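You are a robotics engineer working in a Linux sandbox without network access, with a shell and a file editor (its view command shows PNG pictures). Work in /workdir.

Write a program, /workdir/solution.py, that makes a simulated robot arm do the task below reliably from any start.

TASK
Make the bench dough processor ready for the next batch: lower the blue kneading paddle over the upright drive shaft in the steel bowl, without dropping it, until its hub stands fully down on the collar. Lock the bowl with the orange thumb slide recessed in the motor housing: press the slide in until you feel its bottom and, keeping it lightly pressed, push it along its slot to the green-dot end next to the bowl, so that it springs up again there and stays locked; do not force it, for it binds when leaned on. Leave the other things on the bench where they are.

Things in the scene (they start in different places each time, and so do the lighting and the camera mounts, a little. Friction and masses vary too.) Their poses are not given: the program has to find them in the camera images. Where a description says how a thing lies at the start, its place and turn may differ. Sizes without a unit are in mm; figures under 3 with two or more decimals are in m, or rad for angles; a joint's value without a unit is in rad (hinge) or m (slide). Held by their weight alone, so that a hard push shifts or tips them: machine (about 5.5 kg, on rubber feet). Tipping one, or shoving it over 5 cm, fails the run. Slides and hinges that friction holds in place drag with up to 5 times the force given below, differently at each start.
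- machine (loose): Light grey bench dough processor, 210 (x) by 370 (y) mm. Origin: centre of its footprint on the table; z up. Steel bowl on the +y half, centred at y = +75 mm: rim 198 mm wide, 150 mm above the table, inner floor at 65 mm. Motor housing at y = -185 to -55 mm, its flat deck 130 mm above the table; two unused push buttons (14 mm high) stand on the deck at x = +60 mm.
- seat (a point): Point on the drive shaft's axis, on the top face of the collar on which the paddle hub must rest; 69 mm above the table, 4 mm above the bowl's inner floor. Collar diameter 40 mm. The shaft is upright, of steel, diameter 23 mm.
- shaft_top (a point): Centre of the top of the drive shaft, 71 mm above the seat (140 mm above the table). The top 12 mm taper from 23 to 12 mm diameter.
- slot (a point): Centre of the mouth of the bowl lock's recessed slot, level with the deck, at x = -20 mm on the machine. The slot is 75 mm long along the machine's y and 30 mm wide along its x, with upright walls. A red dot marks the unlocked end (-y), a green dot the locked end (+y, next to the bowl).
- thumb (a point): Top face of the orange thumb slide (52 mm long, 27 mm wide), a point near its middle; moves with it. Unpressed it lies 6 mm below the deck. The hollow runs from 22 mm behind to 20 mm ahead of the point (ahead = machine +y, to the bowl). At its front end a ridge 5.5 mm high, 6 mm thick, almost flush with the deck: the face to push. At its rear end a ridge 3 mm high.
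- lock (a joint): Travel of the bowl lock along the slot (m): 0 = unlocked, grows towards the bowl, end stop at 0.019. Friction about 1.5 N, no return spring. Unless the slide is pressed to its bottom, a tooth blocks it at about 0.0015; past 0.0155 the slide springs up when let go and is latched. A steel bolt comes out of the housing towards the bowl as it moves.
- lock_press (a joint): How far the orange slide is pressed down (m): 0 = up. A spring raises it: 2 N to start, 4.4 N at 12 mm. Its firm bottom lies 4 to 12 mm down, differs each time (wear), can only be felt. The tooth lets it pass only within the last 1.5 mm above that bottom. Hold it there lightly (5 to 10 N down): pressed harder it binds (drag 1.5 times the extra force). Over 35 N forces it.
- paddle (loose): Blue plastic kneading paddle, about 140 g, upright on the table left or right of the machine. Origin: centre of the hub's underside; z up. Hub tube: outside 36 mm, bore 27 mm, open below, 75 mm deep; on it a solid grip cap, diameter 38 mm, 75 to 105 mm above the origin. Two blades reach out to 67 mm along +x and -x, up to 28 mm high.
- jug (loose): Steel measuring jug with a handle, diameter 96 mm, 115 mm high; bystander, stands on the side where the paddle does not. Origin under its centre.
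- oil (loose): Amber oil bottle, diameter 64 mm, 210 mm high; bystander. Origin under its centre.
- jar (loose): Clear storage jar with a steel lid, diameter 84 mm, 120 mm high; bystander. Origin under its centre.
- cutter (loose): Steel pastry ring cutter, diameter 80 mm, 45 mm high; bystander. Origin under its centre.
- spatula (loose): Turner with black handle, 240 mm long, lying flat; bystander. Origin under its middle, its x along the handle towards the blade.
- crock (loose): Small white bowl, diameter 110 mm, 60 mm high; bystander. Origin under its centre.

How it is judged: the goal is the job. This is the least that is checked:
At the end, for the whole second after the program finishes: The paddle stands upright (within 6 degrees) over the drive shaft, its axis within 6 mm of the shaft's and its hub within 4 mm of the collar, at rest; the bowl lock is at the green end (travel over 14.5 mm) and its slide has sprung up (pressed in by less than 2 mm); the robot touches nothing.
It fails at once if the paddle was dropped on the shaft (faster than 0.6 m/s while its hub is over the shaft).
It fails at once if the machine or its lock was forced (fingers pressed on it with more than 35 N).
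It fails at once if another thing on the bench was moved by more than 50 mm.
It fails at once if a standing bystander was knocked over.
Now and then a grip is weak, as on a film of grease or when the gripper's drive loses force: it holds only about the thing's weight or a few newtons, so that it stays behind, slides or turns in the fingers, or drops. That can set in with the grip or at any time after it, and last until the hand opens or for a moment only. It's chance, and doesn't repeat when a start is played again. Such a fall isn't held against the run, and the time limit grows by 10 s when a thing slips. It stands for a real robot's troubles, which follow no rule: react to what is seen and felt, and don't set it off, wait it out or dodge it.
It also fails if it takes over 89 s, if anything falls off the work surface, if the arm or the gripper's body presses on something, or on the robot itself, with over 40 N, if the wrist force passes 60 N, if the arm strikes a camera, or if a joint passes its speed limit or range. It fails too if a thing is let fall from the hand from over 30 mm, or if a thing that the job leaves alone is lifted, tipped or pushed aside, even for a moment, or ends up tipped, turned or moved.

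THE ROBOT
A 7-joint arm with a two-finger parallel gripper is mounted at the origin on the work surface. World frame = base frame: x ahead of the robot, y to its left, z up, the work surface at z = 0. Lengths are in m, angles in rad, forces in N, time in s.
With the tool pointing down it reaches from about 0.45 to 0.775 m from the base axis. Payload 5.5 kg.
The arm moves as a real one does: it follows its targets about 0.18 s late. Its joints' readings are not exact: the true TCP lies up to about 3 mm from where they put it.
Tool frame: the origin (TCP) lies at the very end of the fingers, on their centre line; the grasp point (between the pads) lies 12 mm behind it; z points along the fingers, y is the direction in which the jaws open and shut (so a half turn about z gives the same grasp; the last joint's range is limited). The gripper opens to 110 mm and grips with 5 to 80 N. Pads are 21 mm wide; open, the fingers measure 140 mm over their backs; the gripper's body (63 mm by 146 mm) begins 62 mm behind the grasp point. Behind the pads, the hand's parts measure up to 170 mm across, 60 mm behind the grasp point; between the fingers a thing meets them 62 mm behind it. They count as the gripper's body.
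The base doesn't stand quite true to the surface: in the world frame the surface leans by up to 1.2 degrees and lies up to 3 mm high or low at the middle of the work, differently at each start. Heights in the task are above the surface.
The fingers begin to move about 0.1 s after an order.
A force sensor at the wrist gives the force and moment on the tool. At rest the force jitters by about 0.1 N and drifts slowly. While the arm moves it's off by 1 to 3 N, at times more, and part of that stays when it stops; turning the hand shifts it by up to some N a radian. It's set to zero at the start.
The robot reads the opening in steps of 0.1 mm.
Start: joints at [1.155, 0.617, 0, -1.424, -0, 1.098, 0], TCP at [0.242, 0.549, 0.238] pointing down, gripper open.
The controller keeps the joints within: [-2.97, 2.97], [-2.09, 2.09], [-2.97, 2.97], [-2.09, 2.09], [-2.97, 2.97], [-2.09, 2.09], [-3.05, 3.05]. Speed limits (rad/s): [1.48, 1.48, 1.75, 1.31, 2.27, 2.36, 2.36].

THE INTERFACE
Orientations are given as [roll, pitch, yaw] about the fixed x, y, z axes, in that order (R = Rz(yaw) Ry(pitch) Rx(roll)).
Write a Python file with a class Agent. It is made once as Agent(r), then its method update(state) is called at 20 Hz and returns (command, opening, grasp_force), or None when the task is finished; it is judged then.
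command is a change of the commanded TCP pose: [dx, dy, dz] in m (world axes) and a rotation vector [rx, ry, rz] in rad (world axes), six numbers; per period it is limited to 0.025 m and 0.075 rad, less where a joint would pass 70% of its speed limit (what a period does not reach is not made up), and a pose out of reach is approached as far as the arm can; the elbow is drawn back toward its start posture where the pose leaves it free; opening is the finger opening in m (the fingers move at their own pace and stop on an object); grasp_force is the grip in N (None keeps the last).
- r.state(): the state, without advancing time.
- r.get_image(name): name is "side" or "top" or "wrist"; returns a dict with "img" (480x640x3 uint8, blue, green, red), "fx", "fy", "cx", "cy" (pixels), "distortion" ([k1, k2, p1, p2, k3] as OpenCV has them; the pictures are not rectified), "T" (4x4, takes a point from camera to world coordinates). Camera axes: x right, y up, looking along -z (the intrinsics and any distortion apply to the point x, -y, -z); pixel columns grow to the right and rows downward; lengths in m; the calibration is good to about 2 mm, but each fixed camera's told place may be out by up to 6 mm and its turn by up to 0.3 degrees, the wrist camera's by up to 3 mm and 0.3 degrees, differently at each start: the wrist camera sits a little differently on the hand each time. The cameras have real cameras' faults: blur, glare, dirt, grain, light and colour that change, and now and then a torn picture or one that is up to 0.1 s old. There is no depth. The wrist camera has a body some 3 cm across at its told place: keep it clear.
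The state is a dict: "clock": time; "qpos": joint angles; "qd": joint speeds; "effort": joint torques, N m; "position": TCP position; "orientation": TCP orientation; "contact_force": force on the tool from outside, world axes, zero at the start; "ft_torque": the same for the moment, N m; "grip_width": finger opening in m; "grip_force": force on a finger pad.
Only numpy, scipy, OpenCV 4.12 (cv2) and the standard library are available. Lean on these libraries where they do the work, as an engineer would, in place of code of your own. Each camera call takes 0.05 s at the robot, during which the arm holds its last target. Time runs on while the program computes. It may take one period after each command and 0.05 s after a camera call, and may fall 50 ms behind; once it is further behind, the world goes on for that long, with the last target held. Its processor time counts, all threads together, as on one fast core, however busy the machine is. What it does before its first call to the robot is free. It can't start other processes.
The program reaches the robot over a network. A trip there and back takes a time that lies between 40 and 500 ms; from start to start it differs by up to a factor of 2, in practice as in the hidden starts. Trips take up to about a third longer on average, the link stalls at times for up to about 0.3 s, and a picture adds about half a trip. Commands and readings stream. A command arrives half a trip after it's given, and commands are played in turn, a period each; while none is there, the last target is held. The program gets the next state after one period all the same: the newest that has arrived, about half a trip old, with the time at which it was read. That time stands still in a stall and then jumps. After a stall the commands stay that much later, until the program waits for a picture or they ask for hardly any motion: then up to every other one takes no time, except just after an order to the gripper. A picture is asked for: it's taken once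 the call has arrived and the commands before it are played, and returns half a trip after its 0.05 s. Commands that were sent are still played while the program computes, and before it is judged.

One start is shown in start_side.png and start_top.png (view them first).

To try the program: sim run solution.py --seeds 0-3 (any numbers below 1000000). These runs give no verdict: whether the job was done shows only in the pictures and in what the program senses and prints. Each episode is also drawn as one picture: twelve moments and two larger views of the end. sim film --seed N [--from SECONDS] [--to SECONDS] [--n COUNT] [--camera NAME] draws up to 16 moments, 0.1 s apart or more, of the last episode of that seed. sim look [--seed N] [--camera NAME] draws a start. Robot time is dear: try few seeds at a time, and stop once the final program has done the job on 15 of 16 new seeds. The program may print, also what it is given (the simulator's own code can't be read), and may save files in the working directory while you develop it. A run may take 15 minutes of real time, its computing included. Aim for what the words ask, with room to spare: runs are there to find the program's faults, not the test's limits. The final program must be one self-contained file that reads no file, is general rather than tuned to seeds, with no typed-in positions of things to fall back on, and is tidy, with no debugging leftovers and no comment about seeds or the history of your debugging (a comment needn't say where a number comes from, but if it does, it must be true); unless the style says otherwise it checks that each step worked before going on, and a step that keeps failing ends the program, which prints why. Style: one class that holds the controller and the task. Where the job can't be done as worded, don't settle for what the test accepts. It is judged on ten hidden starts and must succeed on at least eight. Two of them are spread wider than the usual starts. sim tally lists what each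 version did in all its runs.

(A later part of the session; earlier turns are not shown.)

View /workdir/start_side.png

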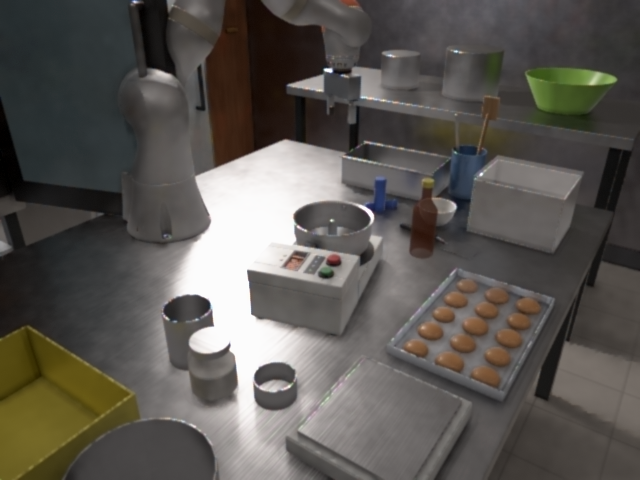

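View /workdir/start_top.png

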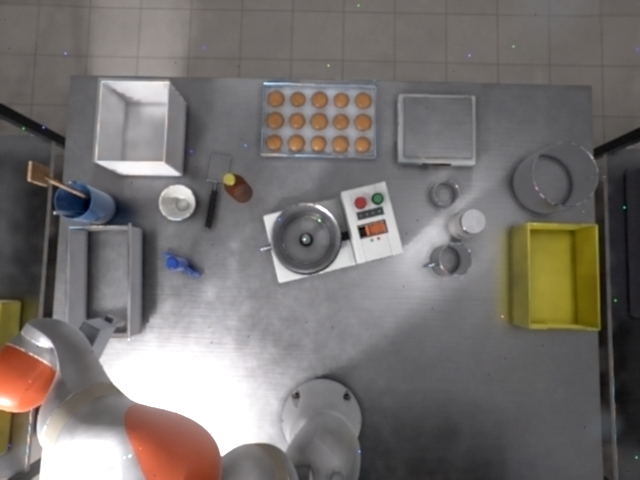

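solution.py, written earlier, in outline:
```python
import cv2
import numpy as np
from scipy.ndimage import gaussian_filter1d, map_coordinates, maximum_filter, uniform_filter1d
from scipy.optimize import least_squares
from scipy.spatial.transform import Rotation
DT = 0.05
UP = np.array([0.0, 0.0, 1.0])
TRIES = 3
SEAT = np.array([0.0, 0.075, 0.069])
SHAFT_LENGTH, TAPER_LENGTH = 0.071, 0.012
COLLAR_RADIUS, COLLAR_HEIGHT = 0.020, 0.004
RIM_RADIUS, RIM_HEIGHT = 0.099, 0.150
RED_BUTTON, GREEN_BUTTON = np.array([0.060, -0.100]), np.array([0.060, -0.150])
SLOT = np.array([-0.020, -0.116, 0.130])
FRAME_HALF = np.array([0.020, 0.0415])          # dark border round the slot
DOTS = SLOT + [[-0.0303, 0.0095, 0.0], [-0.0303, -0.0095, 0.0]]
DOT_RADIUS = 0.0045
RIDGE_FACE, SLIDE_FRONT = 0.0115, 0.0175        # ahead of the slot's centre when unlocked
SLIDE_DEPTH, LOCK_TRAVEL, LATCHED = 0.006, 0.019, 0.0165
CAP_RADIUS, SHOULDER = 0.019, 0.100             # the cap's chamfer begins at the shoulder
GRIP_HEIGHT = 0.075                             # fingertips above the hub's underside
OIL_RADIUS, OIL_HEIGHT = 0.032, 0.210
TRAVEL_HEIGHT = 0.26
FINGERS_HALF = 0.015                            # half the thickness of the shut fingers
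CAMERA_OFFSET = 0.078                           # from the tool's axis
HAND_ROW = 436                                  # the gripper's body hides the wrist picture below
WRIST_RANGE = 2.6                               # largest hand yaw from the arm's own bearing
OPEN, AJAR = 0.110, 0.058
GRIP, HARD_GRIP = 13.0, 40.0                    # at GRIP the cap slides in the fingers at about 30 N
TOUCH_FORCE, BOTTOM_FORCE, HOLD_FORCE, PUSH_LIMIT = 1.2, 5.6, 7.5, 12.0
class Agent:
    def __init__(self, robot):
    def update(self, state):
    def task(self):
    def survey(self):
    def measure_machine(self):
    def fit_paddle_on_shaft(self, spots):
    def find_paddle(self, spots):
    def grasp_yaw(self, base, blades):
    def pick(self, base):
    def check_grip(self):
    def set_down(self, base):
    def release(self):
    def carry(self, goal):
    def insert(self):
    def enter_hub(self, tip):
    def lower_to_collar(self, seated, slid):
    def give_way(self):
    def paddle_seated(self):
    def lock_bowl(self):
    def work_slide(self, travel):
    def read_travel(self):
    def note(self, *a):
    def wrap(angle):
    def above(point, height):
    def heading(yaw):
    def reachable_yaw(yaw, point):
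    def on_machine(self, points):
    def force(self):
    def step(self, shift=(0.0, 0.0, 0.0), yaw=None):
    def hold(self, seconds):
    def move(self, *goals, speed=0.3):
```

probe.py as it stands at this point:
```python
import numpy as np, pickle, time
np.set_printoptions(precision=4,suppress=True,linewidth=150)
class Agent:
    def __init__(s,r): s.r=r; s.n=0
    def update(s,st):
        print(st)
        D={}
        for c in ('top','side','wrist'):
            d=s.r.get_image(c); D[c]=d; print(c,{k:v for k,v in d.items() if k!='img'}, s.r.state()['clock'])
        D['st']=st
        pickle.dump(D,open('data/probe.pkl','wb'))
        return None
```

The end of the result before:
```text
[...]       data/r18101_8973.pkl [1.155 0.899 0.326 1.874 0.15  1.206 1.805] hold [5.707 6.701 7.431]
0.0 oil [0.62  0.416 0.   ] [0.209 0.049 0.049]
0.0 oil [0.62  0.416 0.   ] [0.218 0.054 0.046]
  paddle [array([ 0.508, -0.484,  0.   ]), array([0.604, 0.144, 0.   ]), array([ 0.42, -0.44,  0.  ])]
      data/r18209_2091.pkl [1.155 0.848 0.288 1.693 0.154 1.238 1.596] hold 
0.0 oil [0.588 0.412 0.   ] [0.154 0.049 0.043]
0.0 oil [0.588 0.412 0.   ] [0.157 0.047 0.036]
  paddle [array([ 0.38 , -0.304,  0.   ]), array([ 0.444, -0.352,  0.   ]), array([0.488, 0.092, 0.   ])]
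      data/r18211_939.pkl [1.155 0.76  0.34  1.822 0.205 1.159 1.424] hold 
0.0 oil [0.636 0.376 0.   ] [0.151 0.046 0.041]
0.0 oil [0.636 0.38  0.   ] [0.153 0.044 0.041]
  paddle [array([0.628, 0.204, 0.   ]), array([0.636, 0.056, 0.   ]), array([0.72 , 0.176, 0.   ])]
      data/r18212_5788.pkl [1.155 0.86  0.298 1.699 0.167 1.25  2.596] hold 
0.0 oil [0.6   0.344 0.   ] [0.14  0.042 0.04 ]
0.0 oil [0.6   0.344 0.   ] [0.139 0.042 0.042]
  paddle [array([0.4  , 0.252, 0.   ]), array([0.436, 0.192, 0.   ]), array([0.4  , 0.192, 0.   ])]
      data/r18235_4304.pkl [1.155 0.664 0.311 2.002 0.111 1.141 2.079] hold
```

```bash
cd /workdir; cat > t9.py <<'E'
import cv2,numpy as np,pickle,subprocess,os
from solution import *
np.set_printoptions(precision=3,suppress=True,linewidth=170)
D=pickle.load(open('data/probe.pkl','rb')); a=Agent.__new__(Agent)
ref=D['top']; sift=cv2.SIFT_create(); cl=cv2.createCLAHE(3)
def feat(im): return sift.detectAndCompute(cl.apply(cv2.cvtColor(im,6)),None)
k0,d0=feat(ref['img']); R=[]
for s in range(100,220):
    f=subprocess.run(f'sim look --seed {s} --camera top',shell=True,capture_output=True,text=True).stdout.split()[-1]
    im=cv2.imread(f); os.rename(f,f'data/top{s}.png'); k,d=feat(im)
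    M=[m for m,n in cv2.BFMatcher().knnMatch(d,d0,2) if m.distance<.8*n.distance and np.hypot(*np.subtract(k[m.queryIdx].pt,k0[m.trainIdx].pt))<35]
    A,inl=cv2.estimateAffinePartial2D(np.float32([k[m.queryIdx].pt for m in M]),np.float32([k0[m.trainIdx].pt for m in M]),ransacReprojThreshold=2)
    top=dict(ref,img=cv2.warpAffine(im,A,(640,480),borderMode=1)); side=dict(D['side'],img=im*0)
    m=a.spot_machine(top); p=a.spot_paddle(top,side)
    if m is None or not p: print('miss',s); continue
    R.append(np.r_[s,inl.sum(),m[[0,1,5]],p[0][:2],np.hypot(*p[0][:2]),np.linalg.norm(p[0]-m[:3])])
R=np.array(R); print(R.min(0),R.max(0)); print(R[np.argsort(R[:,7])][np.r_[:12,-8:0]]); print(R[np.argsort(R[:,8])][:5]);print(R[np.argsort(np.abs(R[:,4]))][-5:])
E
time python3 t9.py
```

```text
[100.      2.      0.127  -0.141  -2.766   0.26   -0.544   0.316   0.212] [219.     22.      0.96    0.482   1.108   0.676   0.5     0.818   1.068]
[[119.      6.      0.633  -0.032   0.279   0.26    0.18    0.316   0.429]
 [188.      5.      0.635  -0.031   0.262   0.352   0.1     0.366   0.312]
 [194.      8.      0.635  -0.031   0.262   0.272   0.296   0.402   0.488]
 [135.      9.      0.517  -0.048   0.279   0.316   0.288   0.428   0.392]
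 [128.      6.      0.634  -0.031   0.271   0.332   0.276   0.432   0.431]
 [134.      3.      0.513  -0.075   0.131   0.34    0.272   0.435   0.388]
 [145.      3.      0.579   0.012  -0.227   0.308  -0.308   0.436   0.419]
 [216.      4.      0.559   0.118   0.061   0.296  -0.324   0.439   0.514]
 [201.      7.      0.636  -0.03    0.253   0.364   0.256   0.445   0.395]
 [170.      7.      0.562   0.089   0.271   0.292   0.336   0.445   0.366]
 [182.      7.      0.636  -0.033   0.288   0.3     0.34    0.453   0.502]
 [175.      8.      0.469  -0.047  -0.288   0.372   0.264   0.456   0.326]
 [117.      4.      0.551  -0.05   -0.07    0.492  -0.544   0.733   0.497]
 [171.      9.      0.635  -0.031   0.262   0.604  -0.452   0.754   0.423]
 [144.      5.      0.634  -0.031   0.271   0.612  -0.468   0.77    0.437]
 [158.     15.      0.63   -0.031   0.305   0.592  -0.5     0.775   0.471]
 [197.      5.      0.127   0.473   1.108   0.616  -0.476   0.778   1.068]
 [141.      4.      0.588   0.027  -0.105   0.664  -0.416   0.784   0.45 ]
 [129.      3.      0.588  -0.096   0.349   0.624  -0.524   0.815   0.43 ]
 [108.      7.      0.633  -0.028   0.279   0.632  -0.52    0.818   0.492]]
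[[211.      2.      0.58   -0.003  -0.052   0.496   0.192   0.532   0.212]
 [106.      9.      0.633  -0.025   0.244   0.508   0.192   0.543   0.251]
 [109.      7.      0.635  -0.028   0.236   0.464   0.196   0.504   0.282]
 [121.      5.      0.492   0.019   0.052   0.44   -0.264   0.513   0.287]
 [147.      9.      0.504   0.022   0.      0.516   0.312   0.603   0.29 ]]
[[129.      3.      0.588  -0.096   0.349   0.624  -0.524   0.815   0.43 ]
 [123.      8.      0.754   0.218   0.689   0.48   -0.4     0.625   0.676]
 [197.      5.      0.127   0.473   1.108   0.616  -0.476   0.778   1.068]
 [148.     11.      0.96    0.096  -2.356   0.58   -0.42    0.716   0.641]
 [143.      3.      0.311   0.482  -2.766   0.676   0.02    0.676   0.589]]

real	5m7.262s
user	0m24.354s
sys	0m2.117s
```

```bash
cd /workdir; cat > t9.py <<'E'
import cv2,numpy as np,pickle
from solution import *
np.set_printoptions(precision=3,suppress=True,linewidth=170)
D=pickle.load(open('data/probe.pkl','rb')); a=Agent.__new__(Agent); ref=D['top']
def ft(im):
    l=np.log(im.astype('f4')+15); return l[...,2]-l[...,0]
r=ft(ref['img']); R=[]
for s in range(100,220):
    im=cv2.imread(f'data/top{s}.png'); m=cv2.matchTemplate(ft(im)[55:195,225:400],r[85:165,250:370],cv2.TM_CCOEFF_NORMED); _,q,_,(x,y)=cv2.minMaxLoc(m)
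    top=dict(ref,img=im,cx=ref['cx']+x-25,cy=ref['cy']+y-30); side=dict(D['side'],img=im*0)
    m=a.spot_machine(top); p=a.spot_paddle(top,side)
    if m is None or not p: print('miss',s); continue
    R.append(np.r_[s,q,m[[0,1,5]],p[0][:2],np.hypot(*p[0][:2]),np.linalg.norm(p[0]-m[:3])])
R=np.array(R); print(R.min(0),R.max(0)); print(R[np.argsort(R[:,7])][np.r_[:12,-8:0]]); print(R[np.argsort(R[:,8])][:5]);print(R[np.argsort(np.abs(R[:,4]))][-3:])
ids=np.r_[R[np.argsort(R[:,7])][np.r_[:2,-6:0],0],R[np.argsort(R[:,8])][:4,0]].astype(int); print(ids)
I=[cv2.imread(f'data/top{s}.png')[110:340,70:570] for s in ids]
cv2.imwrite('m.png',np.vstack([np.hstack(I[k:k+4]) for k in range(0,12,4)]))
E
python3 t9.py
```

View /workdir/m.png

```text
[100.      0.849   0.435  -0.148  -0.314   0.288  -0.484   0.419   0.263] [219.      0.955   0.754   0.207   0.707   0.596   0.492   0.719   0.672]
[[135.      0.933   0.52   -0.053   0.288   0.312   0.28    0.419   0.393]
 [134.      0.927   0.51   -0.077   0.148   0.332   0.256   0.419   0.377]
 [170.      0.937   0.562   0.081   0.271   0.288   0.316   0.428   0.361]
 [188.      0.929   0.622   0.073   0.07    0.36    0.248   0.437   0.315]
 [175.      0.914   0.471  -0.068  -0.253   0.368   0.24    0.439   0.325]
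 [138.      0.93    0.591  -0.043   0.262   0.368  -0.272   0.458   0.32 ]
 [172.      0.911   0.592  -0.018  -0.157   0.32    0.336   0.464   0.447]
 [118.      0.925   0.627   0.053  -0.148   0.412  -0.224   0.469   0.351]
 [216.      0.914   0.568   0.107   0.052   0.308  -0.356   0.471   0.531]
 [145.      0.898   0.579  -0.007  -0.148   0.328  -0.34    0.472   0.417]
 [142.      0.934   0.48   -0.026   0.253   0.388   0.28    0.478   0.319]
 [119.      0.902   0.626  -0.061  -0.192   0.38    0.292   0.479   0.43 ]
 [124.      0.921   0.602   0.01    0.122   0.524   0.44    0.684   0.437]
 [203.      0.904   0.64   -0.118  -0.183   0.496   0.472   0.685   0.607]
 [125.      0.943   0.558  -0.086  -0.166   0.524  -0.448   0.689   0.363]
 [139.      0.919   0.507   0.048  -0.253   0.552  -0.416   0.691   0.466]
 [141.      0.93    0.516   0.027  -0.209   0.552  -0.42    0.694   0.449]
 [199.      0.904   0.632   0.082  -0.183   0.548  -0.432   0.698   0.521]
 [117.      0.919   0.573   0.008  -0.113   0.532  -0.464   0.706   0.474]
 [110.      0.927   0.567   0.115  -0.017   0.524   0.492   0.719   0.379]]
[[106.      0.948   0.617   0.007  -0.087   0.564   0.264   0.623   0.263]
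 [147.      0.922   0.506   0.005   0.07    0.512   0.288   0.587   0.283]
 [140.      0.944   0.556   0.046  -0.157   0.432   0.308   0.531   0.29 ]
 [159.      0.917   0.553  -0.041  -0.087   0.392  -0.284   0.484   0.291]
 [121.      0.914   0.495   0.002   0.061   0.452  -0.288   0.536   0.293]]
[[156.      0.933   0.497  -0.143  -0.314   0.48   -0.484   0.682   0.342]
 [148.      0.889   0.754   0.206   0.689   0.536  -0.412   0.676   0.655]
 [123.      0.872   0.753   0.207   0.707   0.492  -0.412   0.642   0.672]]
[135 134 125 139 141 199 117 110 106 147 140 159]
```

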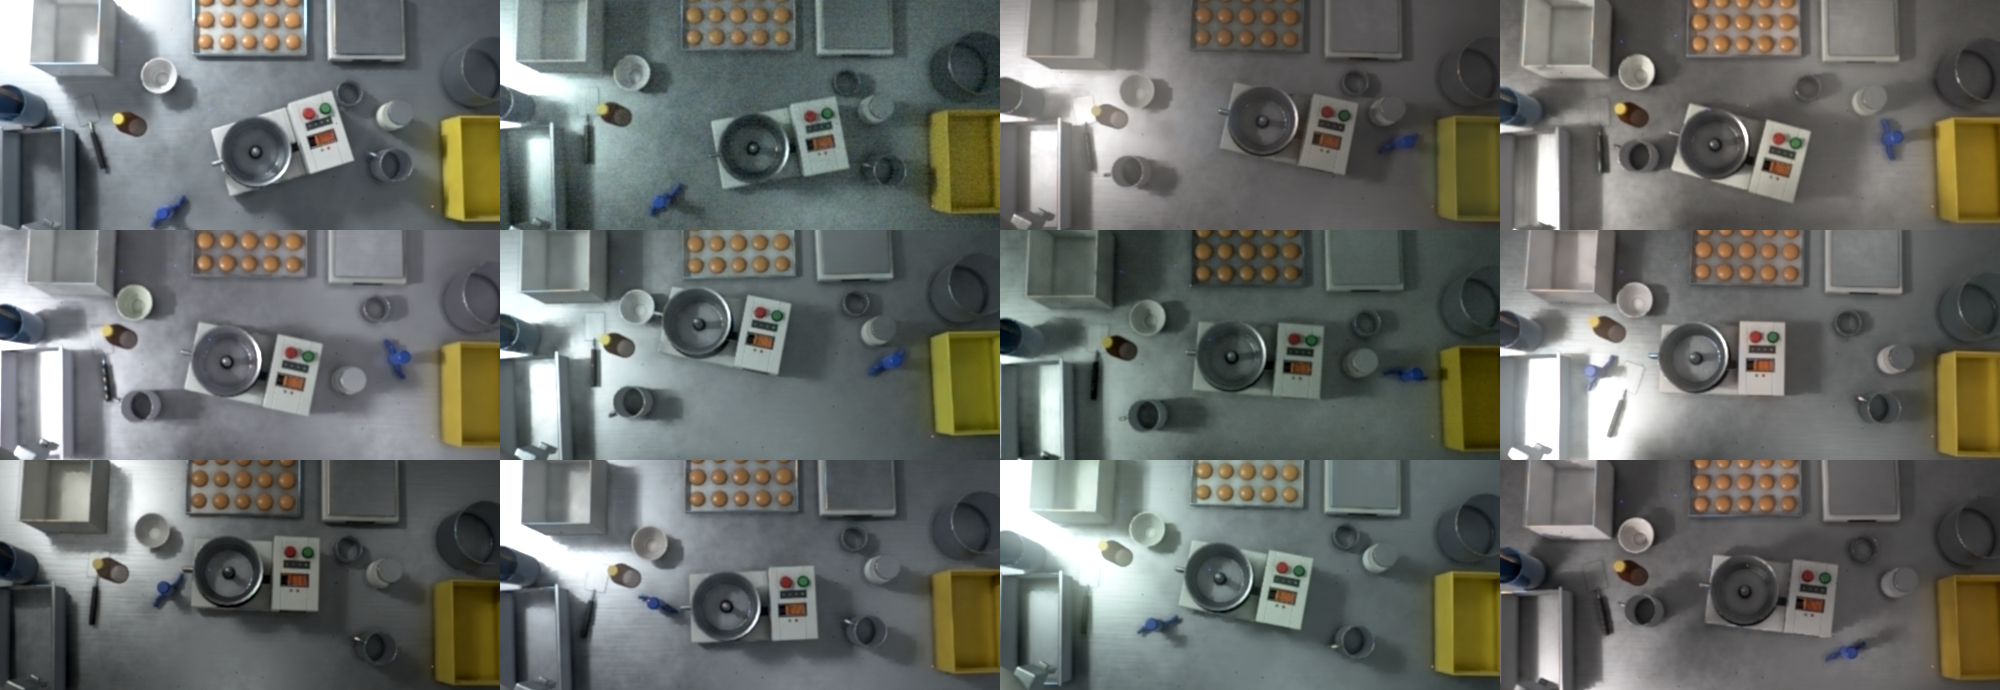

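```bash
cd /workdir; cat > t10.py <<'E'
import cv2,numpy as np,pickle
from solution import *
D=pickle.load(open('data/probe.pkl','rb')); a=Agent.__new__(Agent); O=[]
for s in (123,148):
    im=cv2.imread(f'data/top{s}.png'); top=dict(D['top'],img=im); b,g,r=a.colours(top)
    G=a.spots(a.sample(top,g-np.maximum(r,b),a.bench(.137)),2)
    print([(a.bench(0)[c].round(2),G[c].round(2)) for c in a.peaks(G,8)], a.spot_machine(top))
    O.append(cv2.resize(im[60:320,150:480],None,fx=3,fy=3))
cv2.imwrite('m.png',np.hstack(O))
E
python3 t10.py
```

View /workdir/m.png

```text
[(array([0.82, 0.11, 0.  ]), np.float32(0.09)), (array([0.82, 0.05, 0.  ]), np.float32(0.09)), (array([ 0.45, -0.43,  0.  ]), np.float32(0.08)), (array([ 0.54, -0.26,  0.  ]), np.float32(0.08)), (array([0.89, 0.11, 0.  ]), np.float32(0.08)), (array([0.9 , 0.05, 0.  ]), np.float32(0.08)), (array([ 0.9 , -0.01,  0.  ]), np.float32(0.07)), (array([ 0.9 , -0.07,  0.  ]), np.float32(0.07))] [ 0.50710971 -0.09704922  0.          0.          0.         -0.20071286]
[(array([0.9 , 0.09, 0.  ]), np.float32(0.11)), (array([ 0.57, -0.43,  0.  ]), np.float32(0.11)), (array([0.9 , 0.03, 0.  ]), np.float32(0.11)), (array([0.84, 0.03, 0.  ]), np.float32(0.11)), (array([0.84, 0.09, 0.  ]), np.float32(0.11)), (array([ 0.5 , -0.45,  0.  ]), np.float32(0.11)), (array([ 0.9 , -0.03,  0.  ]), np.float32(0.11)), (array([ 0.84, -0.03,  0.  ]), np.float32(0.1))] [ 0.91847732  0.17091541  0.          0.          0.         -0.91629786]
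```

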